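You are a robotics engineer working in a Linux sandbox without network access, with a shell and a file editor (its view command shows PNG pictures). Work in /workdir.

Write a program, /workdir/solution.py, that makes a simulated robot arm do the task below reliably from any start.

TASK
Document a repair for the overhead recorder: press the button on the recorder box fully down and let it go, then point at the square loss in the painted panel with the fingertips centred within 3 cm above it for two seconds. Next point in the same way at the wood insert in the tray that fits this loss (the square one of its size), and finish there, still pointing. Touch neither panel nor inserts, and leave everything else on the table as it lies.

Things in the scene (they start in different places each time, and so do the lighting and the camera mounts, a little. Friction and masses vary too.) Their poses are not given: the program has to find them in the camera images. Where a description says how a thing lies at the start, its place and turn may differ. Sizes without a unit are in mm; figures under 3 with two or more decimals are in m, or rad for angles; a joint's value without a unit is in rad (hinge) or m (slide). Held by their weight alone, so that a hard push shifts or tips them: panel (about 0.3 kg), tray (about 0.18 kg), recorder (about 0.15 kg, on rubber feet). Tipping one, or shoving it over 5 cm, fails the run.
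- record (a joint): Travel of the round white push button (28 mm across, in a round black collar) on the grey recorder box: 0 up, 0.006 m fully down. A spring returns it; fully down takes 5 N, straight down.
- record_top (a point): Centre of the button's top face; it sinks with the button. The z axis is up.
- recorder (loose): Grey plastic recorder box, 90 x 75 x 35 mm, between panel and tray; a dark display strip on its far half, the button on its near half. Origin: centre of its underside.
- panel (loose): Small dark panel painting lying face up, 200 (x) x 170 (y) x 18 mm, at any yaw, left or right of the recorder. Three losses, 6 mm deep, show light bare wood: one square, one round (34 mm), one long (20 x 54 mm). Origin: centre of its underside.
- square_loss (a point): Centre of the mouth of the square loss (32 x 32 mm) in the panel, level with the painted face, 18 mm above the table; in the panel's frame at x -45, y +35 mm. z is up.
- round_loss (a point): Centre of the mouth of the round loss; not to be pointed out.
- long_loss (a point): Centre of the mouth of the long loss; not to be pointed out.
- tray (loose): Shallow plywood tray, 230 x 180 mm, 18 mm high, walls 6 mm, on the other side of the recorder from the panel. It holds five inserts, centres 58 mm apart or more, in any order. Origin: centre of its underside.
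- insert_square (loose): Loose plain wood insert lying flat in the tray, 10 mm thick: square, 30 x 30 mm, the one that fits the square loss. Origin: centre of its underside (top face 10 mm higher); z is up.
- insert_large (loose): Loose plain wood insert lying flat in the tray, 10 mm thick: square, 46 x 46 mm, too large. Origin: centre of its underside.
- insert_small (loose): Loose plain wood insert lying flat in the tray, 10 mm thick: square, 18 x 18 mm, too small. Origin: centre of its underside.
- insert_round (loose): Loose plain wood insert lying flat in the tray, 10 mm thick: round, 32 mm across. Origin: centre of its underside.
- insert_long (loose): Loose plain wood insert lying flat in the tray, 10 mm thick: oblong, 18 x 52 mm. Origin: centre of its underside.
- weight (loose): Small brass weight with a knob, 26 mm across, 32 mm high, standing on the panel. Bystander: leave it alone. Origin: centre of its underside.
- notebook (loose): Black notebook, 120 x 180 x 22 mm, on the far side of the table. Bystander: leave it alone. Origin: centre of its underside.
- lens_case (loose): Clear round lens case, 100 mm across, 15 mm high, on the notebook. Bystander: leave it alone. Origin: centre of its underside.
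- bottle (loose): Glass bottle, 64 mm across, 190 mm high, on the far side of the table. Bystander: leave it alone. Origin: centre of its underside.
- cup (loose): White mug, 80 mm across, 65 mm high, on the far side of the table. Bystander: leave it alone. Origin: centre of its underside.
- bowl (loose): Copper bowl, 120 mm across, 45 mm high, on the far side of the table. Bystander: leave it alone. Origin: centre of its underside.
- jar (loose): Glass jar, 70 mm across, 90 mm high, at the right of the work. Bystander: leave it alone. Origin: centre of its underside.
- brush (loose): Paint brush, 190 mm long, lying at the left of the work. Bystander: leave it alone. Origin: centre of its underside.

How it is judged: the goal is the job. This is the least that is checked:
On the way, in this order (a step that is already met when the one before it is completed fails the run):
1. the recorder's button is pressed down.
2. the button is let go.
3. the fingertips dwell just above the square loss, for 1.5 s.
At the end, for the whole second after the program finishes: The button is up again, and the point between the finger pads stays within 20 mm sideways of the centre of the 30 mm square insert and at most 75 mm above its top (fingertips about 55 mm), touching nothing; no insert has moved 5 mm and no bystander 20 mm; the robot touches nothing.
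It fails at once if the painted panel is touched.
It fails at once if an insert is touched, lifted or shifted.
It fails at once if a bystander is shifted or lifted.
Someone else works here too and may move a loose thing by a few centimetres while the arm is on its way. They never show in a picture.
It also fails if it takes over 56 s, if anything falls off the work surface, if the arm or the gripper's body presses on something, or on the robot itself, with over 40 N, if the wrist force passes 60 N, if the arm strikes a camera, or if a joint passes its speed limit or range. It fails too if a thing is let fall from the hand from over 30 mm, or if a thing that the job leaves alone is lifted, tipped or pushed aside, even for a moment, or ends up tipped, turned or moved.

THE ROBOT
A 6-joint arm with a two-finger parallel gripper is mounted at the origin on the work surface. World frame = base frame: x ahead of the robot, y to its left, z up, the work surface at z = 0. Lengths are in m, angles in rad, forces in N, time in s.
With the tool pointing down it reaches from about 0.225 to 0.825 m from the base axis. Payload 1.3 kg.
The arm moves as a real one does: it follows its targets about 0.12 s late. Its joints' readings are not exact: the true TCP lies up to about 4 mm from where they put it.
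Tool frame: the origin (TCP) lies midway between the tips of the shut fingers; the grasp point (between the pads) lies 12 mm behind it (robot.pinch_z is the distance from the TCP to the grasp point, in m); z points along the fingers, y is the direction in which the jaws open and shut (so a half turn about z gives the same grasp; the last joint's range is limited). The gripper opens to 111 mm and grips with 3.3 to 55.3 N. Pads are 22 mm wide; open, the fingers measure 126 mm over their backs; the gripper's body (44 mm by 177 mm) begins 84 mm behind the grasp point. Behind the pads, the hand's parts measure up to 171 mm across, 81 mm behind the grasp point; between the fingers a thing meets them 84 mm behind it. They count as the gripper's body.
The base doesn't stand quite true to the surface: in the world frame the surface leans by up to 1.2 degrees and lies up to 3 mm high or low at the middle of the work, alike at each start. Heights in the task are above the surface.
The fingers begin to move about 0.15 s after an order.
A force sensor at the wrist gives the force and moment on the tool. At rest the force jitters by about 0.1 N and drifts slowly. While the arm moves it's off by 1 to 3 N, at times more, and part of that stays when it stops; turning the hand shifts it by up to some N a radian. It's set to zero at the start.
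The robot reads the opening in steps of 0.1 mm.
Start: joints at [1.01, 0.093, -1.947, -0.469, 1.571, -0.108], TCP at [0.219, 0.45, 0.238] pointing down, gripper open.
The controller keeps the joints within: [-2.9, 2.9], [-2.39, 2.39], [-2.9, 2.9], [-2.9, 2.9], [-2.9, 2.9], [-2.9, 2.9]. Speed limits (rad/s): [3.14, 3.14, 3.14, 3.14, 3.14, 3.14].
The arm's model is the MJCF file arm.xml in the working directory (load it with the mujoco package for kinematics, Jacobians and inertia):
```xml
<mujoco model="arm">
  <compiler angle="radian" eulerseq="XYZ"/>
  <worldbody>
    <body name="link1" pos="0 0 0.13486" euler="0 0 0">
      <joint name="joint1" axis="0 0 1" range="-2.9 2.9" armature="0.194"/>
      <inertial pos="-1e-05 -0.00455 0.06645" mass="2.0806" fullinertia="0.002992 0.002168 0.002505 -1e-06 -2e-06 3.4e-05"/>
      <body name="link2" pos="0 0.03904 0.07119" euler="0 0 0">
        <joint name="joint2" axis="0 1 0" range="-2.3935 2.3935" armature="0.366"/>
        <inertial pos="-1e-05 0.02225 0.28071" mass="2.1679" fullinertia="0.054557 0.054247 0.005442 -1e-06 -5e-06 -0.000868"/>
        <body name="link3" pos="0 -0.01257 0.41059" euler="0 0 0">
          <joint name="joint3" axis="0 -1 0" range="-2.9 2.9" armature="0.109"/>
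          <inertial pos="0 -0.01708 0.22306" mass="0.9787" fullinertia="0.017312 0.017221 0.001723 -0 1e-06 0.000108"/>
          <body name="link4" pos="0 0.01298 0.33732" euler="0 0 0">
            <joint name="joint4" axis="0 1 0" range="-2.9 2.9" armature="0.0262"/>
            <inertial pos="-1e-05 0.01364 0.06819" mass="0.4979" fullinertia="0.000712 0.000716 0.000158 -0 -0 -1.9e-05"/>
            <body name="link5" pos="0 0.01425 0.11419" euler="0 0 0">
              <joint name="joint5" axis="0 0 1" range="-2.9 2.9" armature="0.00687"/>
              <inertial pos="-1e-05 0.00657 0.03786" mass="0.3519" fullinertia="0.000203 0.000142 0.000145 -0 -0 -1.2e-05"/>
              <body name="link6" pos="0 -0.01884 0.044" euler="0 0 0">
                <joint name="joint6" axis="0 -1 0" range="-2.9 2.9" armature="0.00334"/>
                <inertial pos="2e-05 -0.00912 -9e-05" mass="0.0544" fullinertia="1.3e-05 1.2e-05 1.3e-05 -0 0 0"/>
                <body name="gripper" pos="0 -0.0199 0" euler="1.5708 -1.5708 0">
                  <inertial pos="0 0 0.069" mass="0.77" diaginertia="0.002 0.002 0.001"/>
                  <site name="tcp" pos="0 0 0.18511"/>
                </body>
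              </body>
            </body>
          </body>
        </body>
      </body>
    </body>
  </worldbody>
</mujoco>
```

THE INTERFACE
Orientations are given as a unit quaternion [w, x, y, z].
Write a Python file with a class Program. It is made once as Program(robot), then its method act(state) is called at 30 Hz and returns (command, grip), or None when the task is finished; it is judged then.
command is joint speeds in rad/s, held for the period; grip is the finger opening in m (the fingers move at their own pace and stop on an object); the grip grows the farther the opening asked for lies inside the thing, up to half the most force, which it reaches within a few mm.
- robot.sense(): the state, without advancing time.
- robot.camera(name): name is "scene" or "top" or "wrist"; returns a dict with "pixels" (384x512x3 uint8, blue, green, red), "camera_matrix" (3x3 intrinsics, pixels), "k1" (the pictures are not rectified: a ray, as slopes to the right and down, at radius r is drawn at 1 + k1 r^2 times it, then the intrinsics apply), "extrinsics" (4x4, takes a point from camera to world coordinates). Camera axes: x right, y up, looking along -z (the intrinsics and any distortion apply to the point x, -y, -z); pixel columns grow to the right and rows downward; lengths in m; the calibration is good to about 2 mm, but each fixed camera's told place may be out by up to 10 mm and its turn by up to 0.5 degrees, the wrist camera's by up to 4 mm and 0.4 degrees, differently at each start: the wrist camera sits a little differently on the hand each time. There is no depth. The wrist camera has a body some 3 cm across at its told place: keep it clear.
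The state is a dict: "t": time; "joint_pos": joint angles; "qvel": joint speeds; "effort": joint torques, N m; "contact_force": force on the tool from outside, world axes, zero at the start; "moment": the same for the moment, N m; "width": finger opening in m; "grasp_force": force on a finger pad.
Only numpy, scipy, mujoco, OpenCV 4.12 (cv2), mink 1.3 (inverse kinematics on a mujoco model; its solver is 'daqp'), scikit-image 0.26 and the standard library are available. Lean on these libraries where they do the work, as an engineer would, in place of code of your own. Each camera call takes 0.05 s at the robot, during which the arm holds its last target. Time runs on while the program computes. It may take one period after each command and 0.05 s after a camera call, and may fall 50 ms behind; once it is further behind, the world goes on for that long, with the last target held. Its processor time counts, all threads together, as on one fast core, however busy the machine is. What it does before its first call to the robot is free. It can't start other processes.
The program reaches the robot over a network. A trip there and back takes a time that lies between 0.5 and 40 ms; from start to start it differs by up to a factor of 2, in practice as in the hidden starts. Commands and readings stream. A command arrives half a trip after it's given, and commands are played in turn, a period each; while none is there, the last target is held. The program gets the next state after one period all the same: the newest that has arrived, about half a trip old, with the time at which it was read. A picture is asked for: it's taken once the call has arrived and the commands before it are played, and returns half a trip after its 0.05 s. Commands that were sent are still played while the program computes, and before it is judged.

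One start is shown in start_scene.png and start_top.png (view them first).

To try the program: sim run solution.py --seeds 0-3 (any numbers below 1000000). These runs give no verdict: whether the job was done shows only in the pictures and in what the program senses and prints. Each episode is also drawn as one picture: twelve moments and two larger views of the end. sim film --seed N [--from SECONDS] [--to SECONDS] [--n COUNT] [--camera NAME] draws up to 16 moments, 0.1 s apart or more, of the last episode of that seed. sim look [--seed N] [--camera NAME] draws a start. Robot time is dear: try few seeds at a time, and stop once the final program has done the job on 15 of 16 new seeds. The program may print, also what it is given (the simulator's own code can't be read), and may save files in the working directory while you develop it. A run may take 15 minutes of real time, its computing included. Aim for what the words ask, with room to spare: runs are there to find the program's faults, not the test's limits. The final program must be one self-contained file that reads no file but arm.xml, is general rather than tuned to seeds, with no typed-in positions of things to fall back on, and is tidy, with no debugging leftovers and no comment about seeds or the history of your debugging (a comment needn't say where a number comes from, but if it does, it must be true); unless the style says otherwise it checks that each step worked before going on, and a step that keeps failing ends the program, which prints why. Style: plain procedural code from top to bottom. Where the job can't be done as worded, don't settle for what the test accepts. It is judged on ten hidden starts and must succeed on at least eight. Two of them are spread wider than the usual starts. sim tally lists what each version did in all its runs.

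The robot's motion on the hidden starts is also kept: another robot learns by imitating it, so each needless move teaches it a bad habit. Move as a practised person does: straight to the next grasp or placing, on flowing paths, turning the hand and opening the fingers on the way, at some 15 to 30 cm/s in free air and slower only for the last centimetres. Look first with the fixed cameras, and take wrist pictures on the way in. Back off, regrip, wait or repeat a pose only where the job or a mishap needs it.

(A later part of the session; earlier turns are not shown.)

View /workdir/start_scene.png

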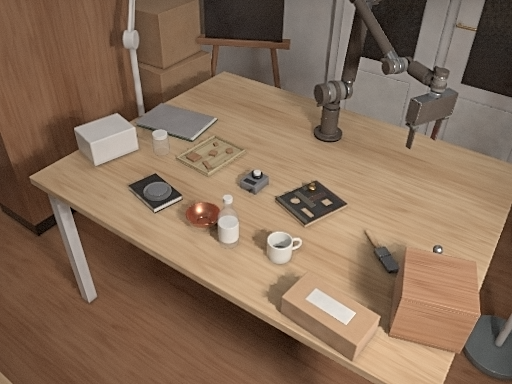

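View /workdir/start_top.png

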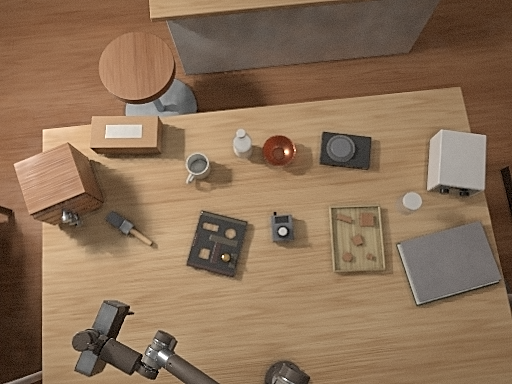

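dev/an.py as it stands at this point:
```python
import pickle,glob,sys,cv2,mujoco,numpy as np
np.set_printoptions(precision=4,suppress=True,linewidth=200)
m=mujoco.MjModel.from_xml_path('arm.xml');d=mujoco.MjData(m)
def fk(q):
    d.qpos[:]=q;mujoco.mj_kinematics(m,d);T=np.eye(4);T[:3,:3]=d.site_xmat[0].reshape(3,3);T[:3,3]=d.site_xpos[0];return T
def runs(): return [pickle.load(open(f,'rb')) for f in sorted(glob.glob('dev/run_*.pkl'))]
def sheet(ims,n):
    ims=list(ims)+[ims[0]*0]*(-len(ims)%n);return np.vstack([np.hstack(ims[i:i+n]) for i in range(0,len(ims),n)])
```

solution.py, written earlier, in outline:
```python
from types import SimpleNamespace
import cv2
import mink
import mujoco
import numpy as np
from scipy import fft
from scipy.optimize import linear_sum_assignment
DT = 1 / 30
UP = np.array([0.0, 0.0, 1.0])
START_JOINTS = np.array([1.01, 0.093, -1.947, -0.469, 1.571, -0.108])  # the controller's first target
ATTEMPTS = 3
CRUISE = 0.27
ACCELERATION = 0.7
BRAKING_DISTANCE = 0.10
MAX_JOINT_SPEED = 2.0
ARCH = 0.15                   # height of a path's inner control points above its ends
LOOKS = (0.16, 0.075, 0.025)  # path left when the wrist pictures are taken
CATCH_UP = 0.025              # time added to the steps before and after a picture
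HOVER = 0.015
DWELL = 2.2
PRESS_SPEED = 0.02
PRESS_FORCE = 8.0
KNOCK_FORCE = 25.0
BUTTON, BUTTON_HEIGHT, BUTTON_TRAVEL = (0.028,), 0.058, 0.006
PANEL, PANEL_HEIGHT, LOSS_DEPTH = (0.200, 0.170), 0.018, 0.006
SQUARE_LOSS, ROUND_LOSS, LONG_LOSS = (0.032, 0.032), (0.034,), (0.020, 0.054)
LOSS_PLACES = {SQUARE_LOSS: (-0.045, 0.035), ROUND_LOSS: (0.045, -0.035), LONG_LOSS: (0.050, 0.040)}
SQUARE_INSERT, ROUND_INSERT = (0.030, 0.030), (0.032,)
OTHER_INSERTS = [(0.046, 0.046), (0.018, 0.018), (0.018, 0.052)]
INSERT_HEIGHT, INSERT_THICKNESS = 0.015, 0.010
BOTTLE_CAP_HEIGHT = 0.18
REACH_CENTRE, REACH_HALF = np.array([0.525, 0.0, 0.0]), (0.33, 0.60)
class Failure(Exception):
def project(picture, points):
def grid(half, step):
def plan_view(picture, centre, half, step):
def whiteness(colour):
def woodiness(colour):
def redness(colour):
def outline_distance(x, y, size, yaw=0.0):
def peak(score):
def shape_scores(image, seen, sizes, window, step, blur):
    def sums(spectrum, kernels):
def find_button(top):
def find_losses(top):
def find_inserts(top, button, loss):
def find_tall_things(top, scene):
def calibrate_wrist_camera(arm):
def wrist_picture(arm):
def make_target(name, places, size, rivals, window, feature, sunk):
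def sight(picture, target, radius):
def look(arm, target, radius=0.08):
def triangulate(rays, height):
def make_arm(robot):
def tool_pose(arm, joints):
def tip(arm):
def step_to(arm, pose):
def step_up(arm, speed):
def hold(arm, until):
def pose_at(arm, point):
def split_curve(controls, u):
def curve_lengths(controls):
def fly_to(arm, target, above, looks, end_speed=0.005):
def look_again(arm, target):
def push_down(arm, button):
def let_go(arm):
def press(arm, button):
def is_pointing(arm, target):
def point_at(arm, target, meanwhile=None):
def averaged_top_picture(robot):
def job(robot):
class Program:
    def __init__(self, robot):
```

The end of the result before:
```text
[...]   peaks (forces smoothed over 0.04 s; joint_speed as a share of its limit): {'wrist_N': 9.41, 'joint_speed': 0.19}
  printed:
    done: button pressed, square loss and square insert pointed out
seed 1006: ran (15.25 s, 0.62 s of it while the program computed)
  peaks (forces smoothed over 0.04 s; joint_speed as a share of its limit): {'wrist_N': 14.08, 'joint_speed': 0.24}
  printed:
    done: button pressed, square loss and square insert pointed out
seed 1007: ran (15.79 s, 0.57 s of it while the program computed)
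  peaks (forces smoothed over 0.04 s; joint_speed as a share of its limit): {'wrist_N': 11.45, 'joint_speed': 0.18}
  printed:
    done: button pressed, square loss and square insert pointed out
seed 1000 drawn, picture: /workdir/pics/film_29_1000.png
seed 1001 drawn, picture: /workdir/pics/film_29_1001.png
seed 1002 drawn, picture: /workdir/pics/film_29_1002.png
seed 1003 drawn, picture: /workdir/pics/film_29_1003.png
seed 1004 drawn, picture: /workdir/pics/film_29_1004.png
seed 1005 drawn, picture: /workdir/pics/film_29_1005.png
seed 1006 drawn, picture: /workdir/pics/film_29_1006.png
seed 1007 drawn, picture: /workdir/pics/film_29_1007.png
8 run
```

```bash
cd /workdir; sim run solution.py --seeds 1008-1015 | grep -v drawn; sim tally; python - <<'E'
import sys,glob;sys.path[:0]=['dev','.']
from an import *
ims=[cv2.resize(cv2.imread(glob.glob(f'pics/film_*_{s}.png')[0])[675:],None,fx=.55,fy=.55,interpolation=cv2.INTER_AREA) for s in range(1000,1016)]
cv2.imwrite('dev/m.png',sheet(ims,3))
import solution as S
from types import SimpleNamespace as N
for c in [(.73,.03),(.73,.06),(.73,-.02),(.70,.12),(.9,0)]:
    g=np.array(S.grid((.015,.015),.005)).reshape(2,-1).T+c
    print(c,np.degrees(S.pose_at(N(tall_things=g,camera_offset=np.array([.074,-.0227])),np.array([.64,0,.03]))[3]))
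print(S.pose_at(N(tall_things=np.zeros((0,2)),camera_offset=np.array([.074,-.0227])),np.array([.64,0,.03])))
E
```

View /workdir/dev/m.png

```text
seed 1008: ran (16.03 s, 0.66 s of it while the program computed)
  peaks (forces smoothed over 0.04 s; joint_speed as a share of its limit): {'wrist_N': 10.32, 'joint_speed': 0.19}
  printed:
    done: button pressed, square loss and square insert pointed out
seed 1009: ran (15.82 s, 0.62 s of it while the program computed)
  peaks (forces smoothed over 0.04 s; joint_speed as a share of its limit): {'wrist_N': 10.98, 'joint_speed': 0.21}
  printed:
    done: button pressed, square loss and square insert pointed out
seed 1010: ran (16.12 s, 0.65 s of it while the program computed)
  peaks (forces smoothed over 0.04 s; joint_speed as a share of its limit): {'wrist_N': 12.32, 'joint_speed': 0.19}
  printed:
    done: button pressed, square loss and square insert pointed out
seed 1011: ran (15.99 s, 0.53 s of it while the program computed)
  peaks (forces smoothed over 0.04 s; joint_speed as a share of its limit): {'wrist_N': 13.9, 'joint_speed': 0.21}
  printed:
    done: button pressed, square loss and square insert pointed out
seed 1012: ran (15.94 s, 0.57 s of it while the program computed)
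  peaks (forces smoothed over 0.04 s; joint_speed as a share of its limit): {'wrist_N': 11.74, 'joint_speed': 0.23}
  printed:
    done: button pressed, square loss and square insert pointed out
seed 1013: ran (16.18 s, 0.62 s of it while the program computed)
  peaks (forces smoothed over 0.04 s; joint_speed as a share of its limit): {'wrist_N': 12.33, 'joint_speed': 0.23}
  printed:
    done: button pressed, square loss and square insert pointed out
seed 1014: ran (16.06 s, 0.66 s of it while the program computed)
  peaks (forces smoothed over 0.04 s; joint_speed as a share of its limit): {'wrist_N': 11.74, 'joint_speed': 0.19}
  printed:
    done: button pressed, square loss and square insert pointed out
seed 1015: ran (15.87 s, 0.53 s of it while the program computed)
  peaks (forces smoothed over 0.04 s; joint_speed as a share of its limit): {'wrist_N': 10.98, 'joint_speed': 0.17}
  printed:
    done: button pressed, square loss and square insert pointed out
8 run
version 1, probe.py: 2 runs, on seeds 0-1; peak wrist force 2 N, highest fall 0 mm, largest shift of a thing to be left alone 0 mm
version 2, probe.py: 6 runs, on seeds 2-7; peak wrist force 2 N, highest fall 0 mm, largest shift of a thing to be left alone 0 mm
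version 3, try.py: 3 runs, on seeds 0-2; peak wrist force 11 N, highest fall 0 mm, largest shift of a thing to be left alone 0 mm
version 4, try.py: 4 runs, on seeds 3-6; peak wrist force 13 N, highest fall 0 mm, largest shift of a thing to be left alone 0 mm
version 5, try.py: 1 runs, on seeds 16; peak wrist force 10 N, highest fall 0 mm, largest shift of a thing to be left alone 0 mm
version 6, try.py: 1 runs, on seeds 71; peak wrist force 9 N, highest fall 0 mm, largest shift of a thing to be left alone 0 mm
version 7, try.py: 4 runs, on seeds 34,91,101,122; peak wrist force 13 N, highest fall 0 mm, largest shift of a thing to be left alone 0 mm
version 8, solution.py as it stands: 16 runs, on seeds 1000-1015; peak wrist force 14 N, highest fall 0 mm, largest shift of a thing to be left alone 0 mm
(0.73, 0.03) 45.0
(0.73, 0.06) 50.0
(0.73, -0.02) 14.999999999999998
(0.7, 0.12) 10.0
(0.9, 0) 0.0
[0.64 0.   0.03 0.  ]
```

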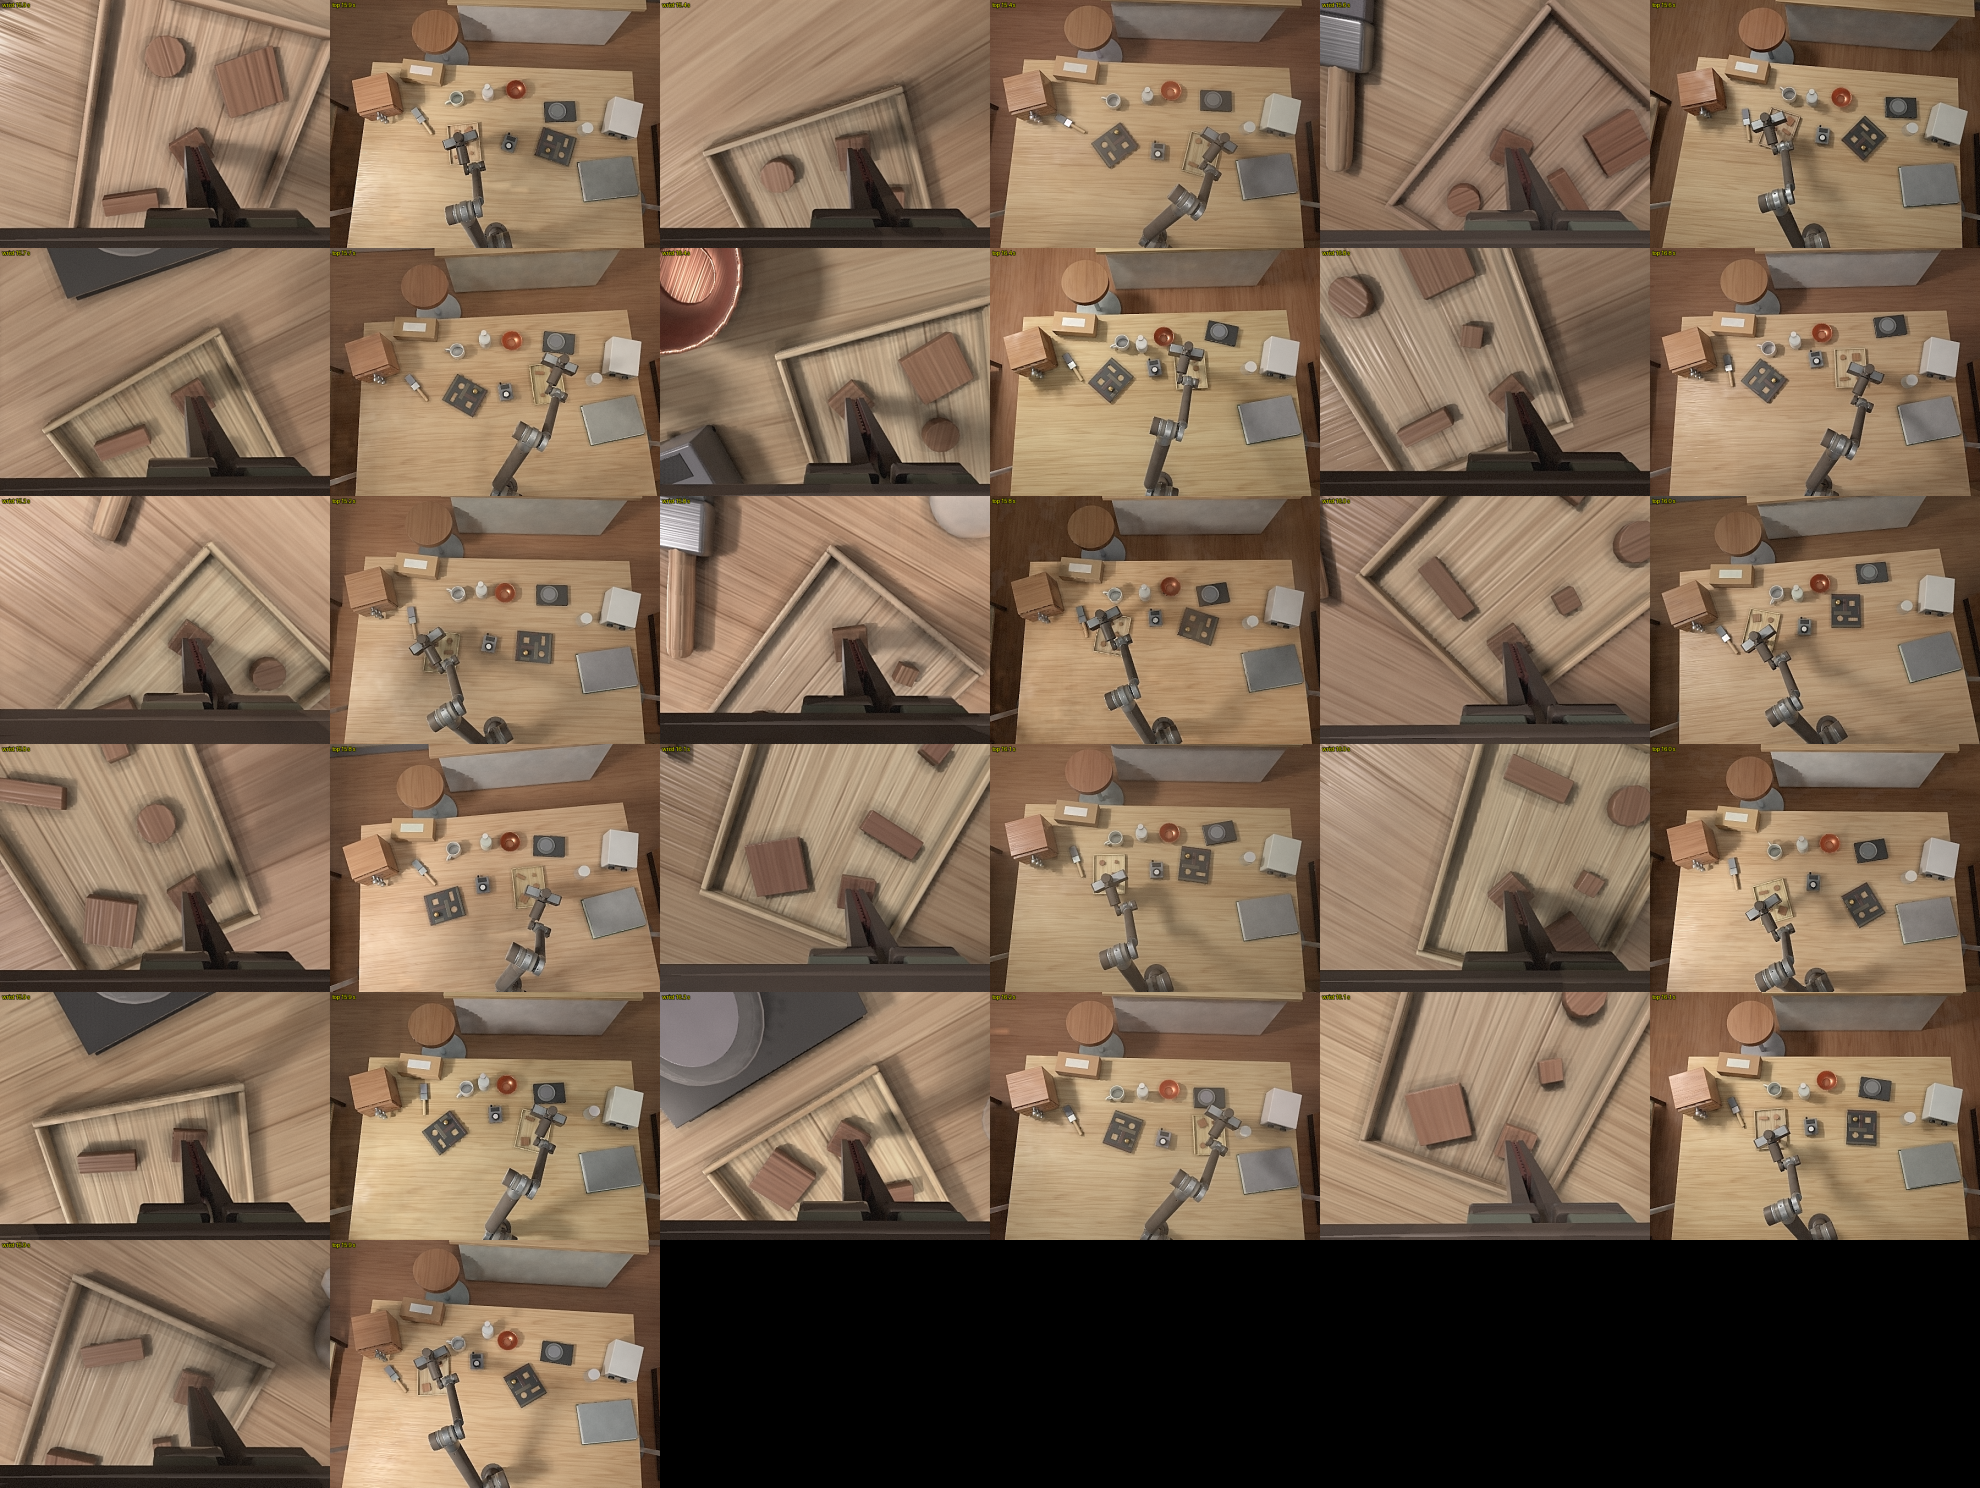

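```bash
cd /workdir; python - <<'E'
import subprocess,sys,re;sys.path[:0]=['dev']
from an import *
def film(s,a,cam):
    o=subprocess.run(f'sim film --seed {s} --from {a} --to {a+.1} --n 1 --camera {cam}',shell=True,capture_output=True,text=True);return cv2.imread(re.search(r'/\S+png',o.stdout+o.stderr)[0])
ims=[]
for s in range(1000,1016):
    w,a,b=film(s,8.3,'wrist'),film(s,0,'top'),film(s,15,'top')
    h=a.shape[0];W=int(h*4/3);f=lambda i:cv2.resize(i[:,:W],(320,240))
    ims.append(np.hstack([f(w),f(cv2.absdiff(a,b))]))
print(w.shape);cv2.imwrite('dev/m.png',sheet(ims,3))
E
rm -f try.py probe.py; rm -rf __pycache__
```

View /workdir/dev/m.png

```text
(450, 1200, 3)
```

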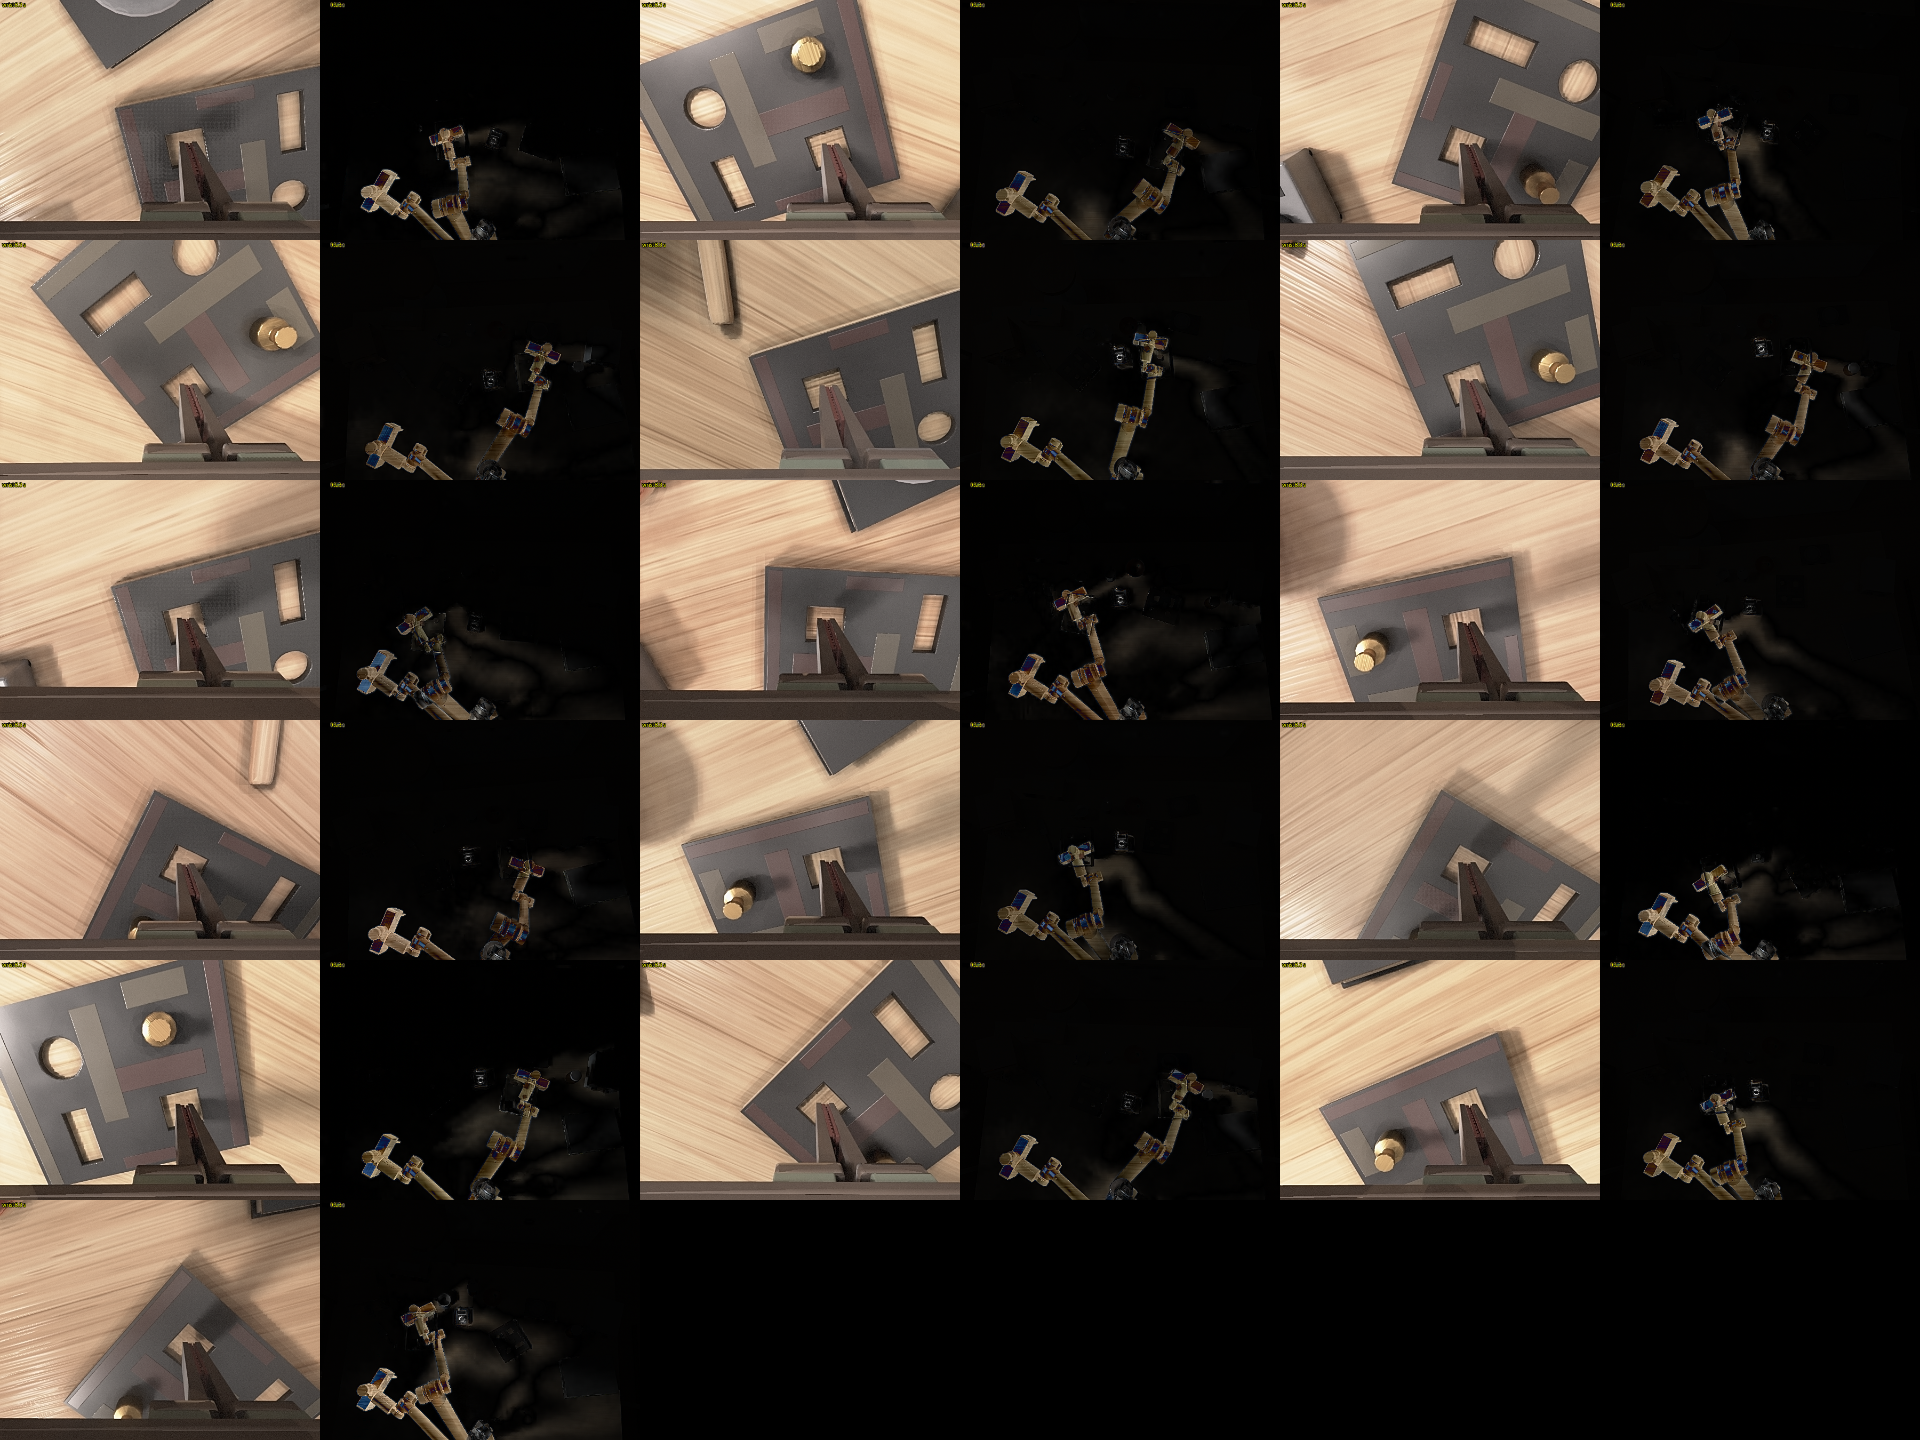

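```bash
cd /workdir; python - <<'E'
import subprocess,sys,re;sys.path[:0]=['dev']
from an import *
def film(s,a,cam):
    o=subprocess.run(f'sim film --seed {s} --from {a} --to {a+.1} --n 1 --camera {cam}',shell=True,capture_output=True,text=True);return cv2.imread(re.search(r'/\S+png',o.stdout+o.stderr)[0])[:,:600]
x,y=np.mgrid[-8:9,-8:9];r=np.hypot(x,y);k=(r<4)/(r<4).sum()-((r>5.3)&(r<7.2))/((r>5.3)&(r<7.2)).sum();T=[]
for s in range(1000,1016):
    I=[film(s,t,'top') for t in (0,2.3,15)];L=[np.log(i[...,0].astype(np.float32)+8) for i in I]
    sc=cv2.filter2D(L[0],-1,k)[170:330,220:420];i,j=np.add(np.unravel_index(sc.argmax(),sc.shape),(170,220));o=[]
    for l in L[1:]:
        M=np.float32([[1,0,10],[0,1,10]])
        try: c,M=cv2.findTransformECC(L[0][i-16:i+10,j-10:j+11],l[i-26:i+20,j-20:j+21],M,cv2.MOTION_TRANSLATION,(3,100,1e-6),None,1);o.append((round(c,2),((M[:,2]-10)*2.95).round(1).tolist()))
        except cv2.error: o.append(None)
    print(s,o)
    if s in(1004,1015): T+=[cv2.resize(a[i-35:i+30,j-35:j+35],None,fx=6,fy=6,interpolation=cv2.INTER_CUBIC) for a in I]
cv2.imwrite('dev/m.png',sheet(T,3))
E
```

View /workdir/dev/m.png

```text
1000 [(1.0, [-0.0, 0.0]), (0.88, [-0.8999999761581421, 2.299999952316284])]
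1001 [(0.27, [-3.5, -4.0]), (0.92, [-0.699999988079071, 2.799999952316284])]
1002 [(0.99, [0.0, 0.0]), (0.9, [-0.699999988079071, 3.799999952316284])]
1003 [(1.0, [0.0, -0.0]), (0.91, [-0.8999999761581421, 2.4000000953674316])]
1004 [(0.99, [0.0, -0.20000000298023224]), (0.88, [-0.30000001192092896, 6.400000095367432])]
1005 [(1.0, [0.10000000149011612, 0.10000000149011612]), (0.93, [2.4000000953674316, 6.0])]
1006 [(0.17, [2.0999999046325684, 3.0]), (0.91, [-0.20000000298023224, 1.100000023841858])]
1007 [(1.0, [0.0, 0.10000000149011612]), (0.85, [-0.5, 4.699999809265137])]
1008 [(0.35, [-4.800000190734863, 1.2999999523162842]), (0.89, [0.4000000059604645, 2.200000047683716])]
1009 [(0.12, [0.6000000238418579, 1.5]), (0.95, [0.30000001192092896, 3.0999999046325684])]
1010 [(1.0, [-0.0, -0.0]), (0.89, [-0.8999999761581421, 4.900000095367432])]
1011 [(0.92, [0.0, -0.20000000298023224]), (0.95, [0.10000000149011612, -0.0])]
1012 [(1.0, [-0.0, -0.0]), (0.92, [0.0, 4.0])]
1013 [(1.0, [0.0, 0.0]), (0.92, [-0.800000011920929, 2.299999952316284])]
1014 [(0.92, [0.30000001192092896, -0.20000000298023224]), (0.92, [0.0, 5.699999809265137])]
1015 [(0.64, [0.30000001192092896, -0.20000000298023224]), (0.84, [3.200000047683716, 4.699999809265137])]
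```

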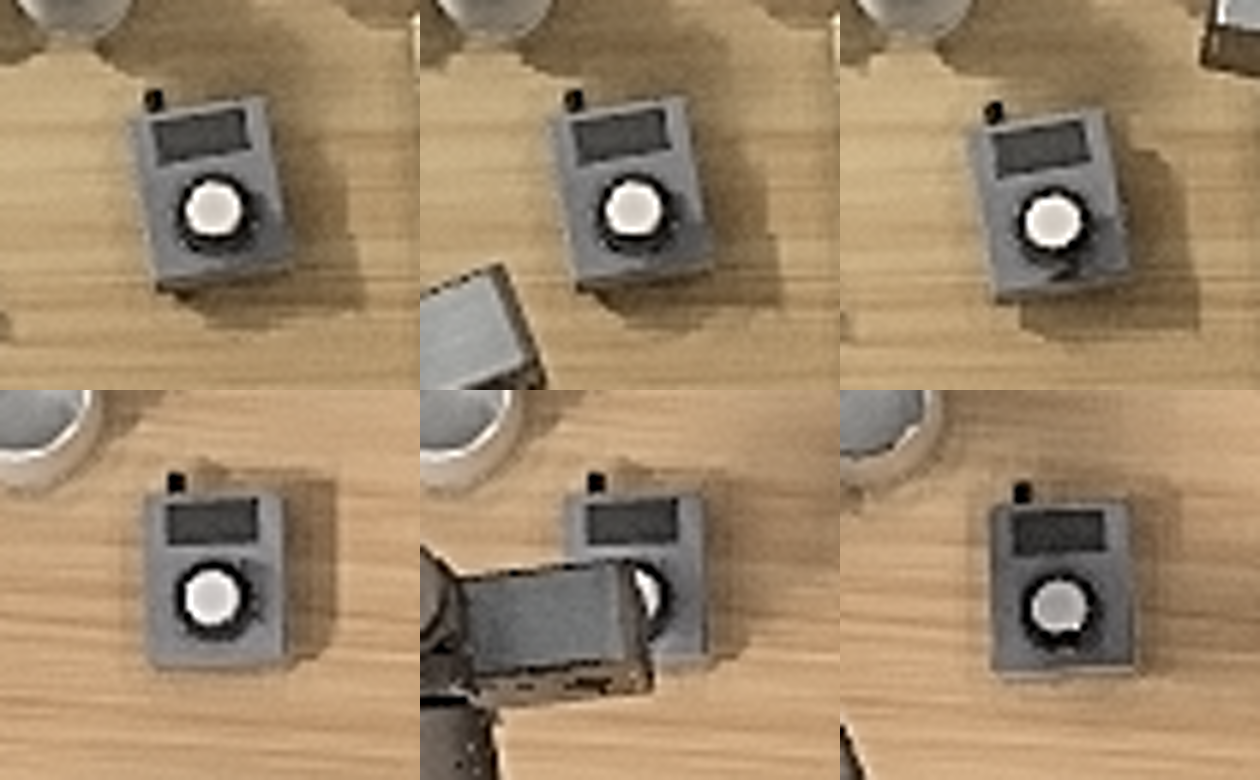

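```bash
cd /workdir; python - <<'E'
import sys;sys.path[:0]=['dev']
from an import *
START=np.array([1.01, 0.093, -1.947, -0.469, 1.571, -0.108])
for R in runs()[-4:-2]:
    S=R['states'];Q=START+np.cumsum([c[0] for c in R['cmds'] if c],0)/30;F=np.array([s['contact_force'] for s in S]);i=np.flatnonzero(F[:,2]>8)[-1];p0=fk(Q[i-8])[:3,3]
    for k in range(i-26,i+12): print('%.2f'%S[k]['t'],((fk(Q[k])[:3,3]-p0)*1e3).round(1),((fk(S[k]['joint_pos'])[:3,3]-p0)*1e3).round(1),F[k].round(1),((S[k]['joint_pos']-Q[k-4])*1e3).round(1),S[k]['effort'][1:4].round(2))
    print()
E
```

```text
4.30 [-0.   0.   4.6] [ 2.3 -1.2  9.7] [-1.  -0.6  0.9] [-1.3 -1.3  4.8  0.4  0.1  0.3] [-8.96  4.47 -3.09]
4.33 [-0.  0.  4.] [ 2.3 -1.2  9.2] [-1.3 -0.8  1.2] [-1.1 -1.6  4.6  0.2 -0.5  0.3] [-8.75  4.23 -3.05]
4.37 [-0.   0.   3.5] [ 2.3 -1.2  8.5] [-0.6 -1.   1.9] [-0.7 -1.6  4.4 -0.2 -1.5  0.3] [-8.87  4.12 -2.94]
4.40 [-0.   0.   3.1] [ 2.3 -1.1  8. ] [-0.4 -0.9  2.2] [-0.4 -1.8  4.2 -0.5 -2.3  0.3] [-8.7   3.96 -2.83]
4.43 [-0.   0.   2.8] [ 2.3 -1.1  7.5] [-0.4 -0.7  3. ] [-0.2 -2.   4.  -0.8 -2.9  0.3] [-8.43  3.78 -2.77]
4.47 [-0.   0.   2.5] [ 2.2 -1.1  6.9] [-0.3 -0.9  2.9] [-0.1 -2.1  3.8 -1.1 -3.2  0.3] [-8.32  3.63 -2.66]
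4.50 [-0.   0.   2.1] [ 2.2 -1.1  6.5] [-0.1 -0.7  2.8] [ 0.  -2.1  3.6 -1.4 -3.5  0.3] [-8.22  3.47 -2.56]
4.53 [-0.   0.   1.9] [ 2.2 -1.1  6. ] [ 0.1 -0.8  3.4] [ 0.1 -2.2  3.5 -1.6 -3.7  0.3] [-8.04  3.31 -2.45]
4.57 [-0.   0.   1.6] [ 2.2 -1.1  5.7] [ 0.3 -0.8  3.4] [ 0.2 -2.1  3.3 -1.9 -4.   0.3] [-7.87  3.16 -2.37]
4.60 [-0.   0.   1.3] [ 2.2 -1.1  5.3] [ 0.7 -1.   3.5] [ 0.3 -2.   3.2 -2.2 -4.1  0.4] [-7.77  3.   -2.29]
4.63 [-0.   0.   1.1] [ 2.2 -1.1  4.9] [ 0.9 -1.4  3.7] [ 0.3 -2.   3.1 -2.3 -4.2  0.4] [-7.65  2.85 -2.19]
4.67 [-0.   0.   0.8] [ 2.1 -1.1  4.6] [ 0.9 -1.2  4.5] [ 0.3 -2.   3.  -2.5 -4.2  0.4] [-7.51  2.69 -2.08]
4.70 [-0.   0.   0.5] [ 2.1 -1.1  4.3] [ 1.2 -1.2  4.3] [ 0.3 -1.9  2.9 -2.6 -4.3  0.4] [-7.37  2.55 -2.  ]
4.73 [-0.   0.   0.3] [ 2.1 -1.1  4. ] [ 0.8 -1.2  5.5] [ 0.3 -1.9  2.9 -2.8 -4.2  0.4] [-7.26  2.39 -1.89]
4.77 [-0.  0. -0.] [ 2.2 -1.1  4. ] [ 0.3 -1.1  5.6] [ 0.3 -2.4  2.8 -2.6 -4.3  0.3] [-6.25  2.26 -1.88]
4.80 [0. 0. 0.] [ 2.2 -1.1  4. ] [-0.7 -0.9  7.9] [ 0.4 -2.7  2.8 -2.6 -4.5  0.3] [-5.97  2.19 -1.89]
4.83 [-0.  0.  0.] [ 2.2 -1.1  3.9] [-1.5 -0.8  8.5] [ 0.5 -3.2  2.7 -2.5 -4.8  0.3] [-5.52  2.24 -1.87]
4.87 [-0.  0. -0.] [ 2.2 -1.1  3.9] [-2.1 -0.8  9. ] [ 0.6 -3.6  2.7 -2.3 -5.1  0.3] [-5.23  2.24 -1.93]
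4.90 [0. 0. 0.] [ 2.2 -1.1  3.9] [-2.1 -0.5  9.6] [ 0.7 -4.1  2.8 -2.  -5.3  0.3] [-5.14  2.24 -1.93]
4.93 [-0.  0. -0.] [ 2.2 -1.1  3.9] [-2.2 -0.7  9.6] [ 0.8 -4.1  2.7 -2.2 -5.7  0.3] [-5.07  2.26 -1.93]
4.97 [-0.  0.  0.] [ 2.2 -1.1  3.9] [-2.4 -0.7  9.7] [ 1.  -4.1  2.6 -2.3 -6.   0.3] [-5.08  2.27 -1.94]
5.00 [-0.   0.   0.8] [ 2.2 -1.1  3.9] [-2.3 -0.9  9.7] [ 0.9 -4.1  2.6 -2.4 -5.9  0.3] [-5.09  2.26 -1.94]
5.03 [-0.   0.   2.3] [ 2.2 -1.1  3.9] [-2.7 -0.7  9.6] [ 0.9 -4.1  2.6 -2.5 -5.8  0.3] [-5.31  2.27 -1.92]
5.07 [-0.   0.   4.7] [ 2.2 -1.1  3.9] [-2.7 -0.8  9.7] [ 0.9 -4.1  2.6 -2.5 -5.9  0.3] [-6.75  2.4  -1.69]
5.10 [-0.   0.   7.8] [ 2.2 -1.1  3.9] [-2.6 -0.7  9.9] [ 1.  -4.1  2.6 -2.5 -6.   0.3] [-9.85  2.7  -1.05]
5.13 [-0.   0.  11.1] [ 2.2 -1.1  3.9] [-2.4 -0.8  9.8] [ 0.9 -2.6  2.2 -4.3 -5.8  0.3] [-14.73   3.23  -0.28]
5.17 [-0.   0.  14.4] [ 2.2 -1.1  3.9] [-0.  -1.1  8.5] [ 0.9  0.3  2.  -6.4 -5.8  0.4] [-18.1    3.95  -0.01]
5.20 [-0.   0.  17.8] [ 1.8 -1.1  4.1] [ 4.2 -1.3  5.9] [ 0.7  4.   1.3 -9.  -5.5  1.6] [-20.64   4.89   0.31]
5.23 [-0.   0.  21.1] [ 0.5 -1.   4.6] [ 3.2 -1.9  4.5] [ 0.3  7.2 -0.7 -9.6 -4.7  8.4] [-20.89   5.9    0.04]
5.27 [-0.   0.  24.4] [-1.3 -0.5  5.1] [ 2.3 -2.   3.5] [-0.1  9.8 -3.6 -8.9 -2.8  8. ] [-21.62   7.04  -0.32]
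5.30 [-0.   0.  27.8] [-2.5 -0.2  6.3] [ 2.3 -1.9  2.3] [ 0.3 12.  -5.2 -8.4 -3.5  8. ] [-23.48   7.62  -0.38]
5.33 [-0.   0.  31.1] [-3.6  0.1  8.4] [ 1.3 -1.4  1.3] [ 0.6 12.6 -6.9 -6.9 -4.1  7.8] [-22.95   8.57  -0.63]
5.37 [-0.   0.2 35.2] [-4.6  0.3 10.9] [ 0.1 -0.6 -0.8] [ 0.7 12.8 -8.  -4.8 -4.   6.5] [-23.53   9.1   -0.95]
5.40 [-0.2  0.8 40.1] [-5.9  0.7 13. ] [-0.7 -0.2 -1.5] [ 0.6 13.  -9.9 -2.8 -2.9  5.8] [-24.77  10.82  -1.26]
5.43 [-0.5  2.3 45.5] [-6.5  0.9 15.8] [ 0.2 -0.4 -1.2] [  0.7  13.  -10.8  -1.8  -2.4   5.1] [-26.33  11.29  -1.38]
5.47 [-1.   4.6 51.5] [-6.3  1.1 19.9] [-0.6 -0.2 -1.3] [  0.8  11.7 -10.6  -0.9  -1.7   4.5] [-26.24  11.34  -1.35]
5.50 [-1.8  8.2 57.7] [-5.6  1.1 25.2] [ 0.4 -1.7 -0.1] [ 0.7 10.4 -9.8 -1.5 -1.7  4.2] [-25.44  10.75  -1.24]
5.53 [-2.8 12.9 63.8] [-4.9  1.2 31. ] [ 0.4 -1.8 -0.7] [ 0.4  9.6 -8.9 -2.7 -2.7  4.2] [-24.51  10.23  -1.1 ]

3.28 [-0.  -0.   5.2] [0.  0.1 8.3] [-0.3  0.3 -0.3] [-0.2 -1.3  0.1  1.   1.   0.4] [-6.16  3.38 -3.15]
3.32 [-0.  -0.   4.5] [0.1 0.1 7.8] [-1.2  0.1  0.6] [ 0.5 -1.5  0.2  0.9 -0.5  0.2] [-5.72  3.32 -3.14]
3.35 [-0. -0.  4.] [0.1 0.2 7.3] [-1.1  0.   1.6] [ 1.3 -1.7  0.1  0.7 -2.1  0.3] [-5.34  3.37 -3.1 ]
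3.38 [-0.  -0.   3.5] [0.  0.2 6.6] [-0.9 -0.1  1.5] [ 2.2 -1.7  0.2  0.7 -4.   0.3] [-5.58  3.3  -3.07]
3.42 [-0. -0.  3.] [0.  0.2 6. ] [-1.1 -0.4  2.1] [ 3.1 -1.9  0.2  0.7 -6.   0.3] [-5.41  3.27 -3.03]
3.45 [-0.  -0.   2.6] [0.  0.2 5.5] [-1.4 -0.4  2.6] [ 4.1 -2.1  0.3  0.7 -8.2  0.3] [-5.25  3.23 -3.01]
3.48 [-0.  -0.   2.3] [0.  0.2 5. ] [-1.8 -1.   2.7] [  5.3  -2.    0.3   0.5 -10.6   0.3] [-5.24  3.19 -2.99]
3.52 [-0.  -0.   1.9] [0.  0.3 4.5] [-1.8 -1.   3. ] [  6.1  -2.    0.3   0.4 -12.   -0.4] [-5.1   3.14 -2.95]
3.55 [-0.  -0.   1.6] [0.1 0.3 4.1] [-1.7 -1.8  3.3] [  5.7  -2.    0.3   0.4 -11.2  -3.7] [-4.97  3.14 -2.95]
3.58 [-0.  -0.   1.4] [0.1 0.3 3.6] [-2.4 -1.2  3.3] [ 4.7 -1.9  0.3  0.3 -8.9 -6.9] [-4.97  3.13 -2.95]
3.62 [-0.  -0.   1.1] [0.1 0.3 3.1] [-2.8 -0.4  3.2] [ 3.4 -1.8  0.2  0.3 -6.3 -5.6] [-4.91  3.18 -2.95]
3.65 [-0.  -0.   0.8] [0.1 0.3 2.7] [-2.8 -0.6  4. ] [ 2.5 -1.7  0.1  0.4 -4.3 -4.8] [-4.88  3.16 -2.98]
3.68 [-0.  -0.   0.5] [0.1 0.3 2.4] [-2.4 -0.3  4. ] [ 2.2 -1.5  0.   0.2 -3.7 -4.2] [-4.8   3.15 -2.96]
3.72 [-0.  -0.   0.3] [0.1 0.3 2.1] [-3.1 -0.9  5.7] [ 2.4 -1.5 -0.  -0.  -4.  -3.7] [-4.68  3.16 -2.93]
3.75 [-0. -0.  0.] [0.1 0.3 2.1] [-4.3 -1.1  6.9] [ 2.4 -2.1 -0.1 -0.  -4.  -3.4] [-3.57  3.25 -2.94]
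3.78 [0. 0. 0.] [0.1 0.3 2. ] [-5.8 -1.2  9.7] [ 2.4 -2.5 -0.2 -0.2 -4.  -3.4] [-3.23  3.25 -2.91]
3.82 [0. 0. 0.] [0.3 0.4 2. ] [-4.6 -0.8  8.6] [ 2.5 -2.9 -0.2 -0.8 -4.  -3.4] [-3.    3.15 -2.73]
3.85 [0. 0. 0.] [0.6 0.5 2. ] [-5.2 -1.   9.4] [ 2.6 -3.1  0.1 -1.  -4.  -3.3] [-3.07  3.01 -2.69]
3.88 [0. 0. 0.] [0.6 0.5 2. ] [-6.  -1.2 10.5] [ 2.6 -3.7  0.2 -0.6 -4.  -3.3] [-2.76  2.99 -2.75]
3.92 [0. 0. 0.] [0.6 0.5 2. ] [-6.4 -1.3 10.8] [ 2.7 -3.7  0.1 -0.8 -4.2 -3.3] [-2.58  2.96 -2.77]
3.95 [0. 0. 0.] [0.6 0.5 2. ] [-6.7 -1.3 10.9] [ 2.8 -3.6  0.1 -0.9 -4.3 -3.3] [-2.58  2.97 -2.81]
3.98 [0. 0. 0.] [0.6 0.5 2. ] [-6.7 -1.4 10.9] [ 2.8 -3.6  0.1 -1.  -4.4 -3.3] [-2.55  2.96 -2.81]
4.02 [-0.  -0.   0.8] [0.6 0.5 2. ] [-6.8 -1.5 10.9] [ 2.8 -3.6  0.1 -1.  -4.4 -3.3] [-2.55  2.97 -2.83]
4.05 [-0.  -0.   2.3] [0.6 0.5 2. ] [-6.6 -1.4 11. ] [ 2.8 -3.6  0.1 -1.  -4.4 -3.3] [-2.87  2.99 -2.8 ]
4.08 [-0.  -0.   4.7] [0.6 0.5 2. ] [-6.8 -1.6 11. ] [ 2.8 -3.6  0.1 -1.  -4.4 -3.3] [-4.92  3.17 -2.46]
4.12 [-0.  -0.   7.8] [0.6 0.5 2. ] [-6.6 -1.4 10.9] [ 2.8 -3.6  0.1 -1.  -4.4 -3.3] [-9.35  3.57 -1.56]
4.15 [-0.  -0.  11.1] [0.6 0.5 2. ] [-6.1 -1.4 11.4] [ 2.8 -1.5 -0.3 -3.3 -4.4 -3.3] [-14.01   4.24  -0.82]
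4.18 [-0.  -0.  14.4] [0.4 0.4 2.1] [-0.6 -0.5  5. ] [ 2.7  1.8 -0.5 -5.2 -4.1 -3.1] [-16.47   5.21  -0.57]
4.22 [-0.  -0.  17.8] [0.2 0.4 2.8] [3.1 0.5 2.8] [ 2.   5.6 -1.2 -8.  -2.6 -0.3] [-18.86   5.45  -0.25]
4.25 [-0.  -0.  21.1] [-0.4  0.4  4.5] [ 2.8 -0.1  2.2] [ 0.9  8.3 -2.5 -9.9  0.3  8.6] [-17.5    5.87  -0.28]
4.28 [-0.  -0.  24.4] [-1.2  0.1  6.5] [ 1.5 -0.7  0.8] [-0.1 10.3 -3.5 -9.7  1.3 12.1] [-17.77   6.26  -0.5 ]
4.32 [-0.   0.1 28.6] [-2.4 -0.2  8.4] [ 1.  -0.3 -1. ] [-0.9 11.6 -5.1 -8.3  2.5 11.4] [-18.36   7.34  -0.83]
4.35 [-0.2  0.6 33.4] [-4.2 -0.6 10.1] [-0.  -1.2 -1.9] [-1.3 12.8 -7.7 -6.7  2.1 11.3] [-19.32   9.14  -1.2 ]
4.38 [-0.5  1.6 39. ] [-5.4 -0.9 12.2] [-0.4 -0.6 -2. ] [-1.1 13.7 -9.6 -5.7  1.  11.4] [-20.42   9.63  -1.33]
4.42 [-1.   3.4 45.2] [-5.9 -0.8 15.4] [-0.7 -0.6 -1.9] [ -0.9  13.1 -10.1  -4.5   1.5  11.3] [-20.15   9.47  -1.29]
4.45 [-1.7  6.1 51.8] [-5.8 -0.6 19.5] [-0.2 -0.  -0.6] [ -1.1  13.1 -10.2  -4.6   2.4  11.3] [-19.81   9.22  -1.22]
4.48 [-2.8  9.8 58.5] [-5.8 -0.3 24.2] [-0.4  0.7 -0.3] [ -2.   13.6 -10.3  -5.2   3.3  11.3] [-19.69   9.23  -1.19]
4.52 [-4.1 14.6 65. ] [-5.8 -0.2 29.3] [-0.1  0.9 -0.3] [ -3.5  14.4 -10.7  -6.2   2.4  11.2] [-19.58   9.39  -1.19]
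```

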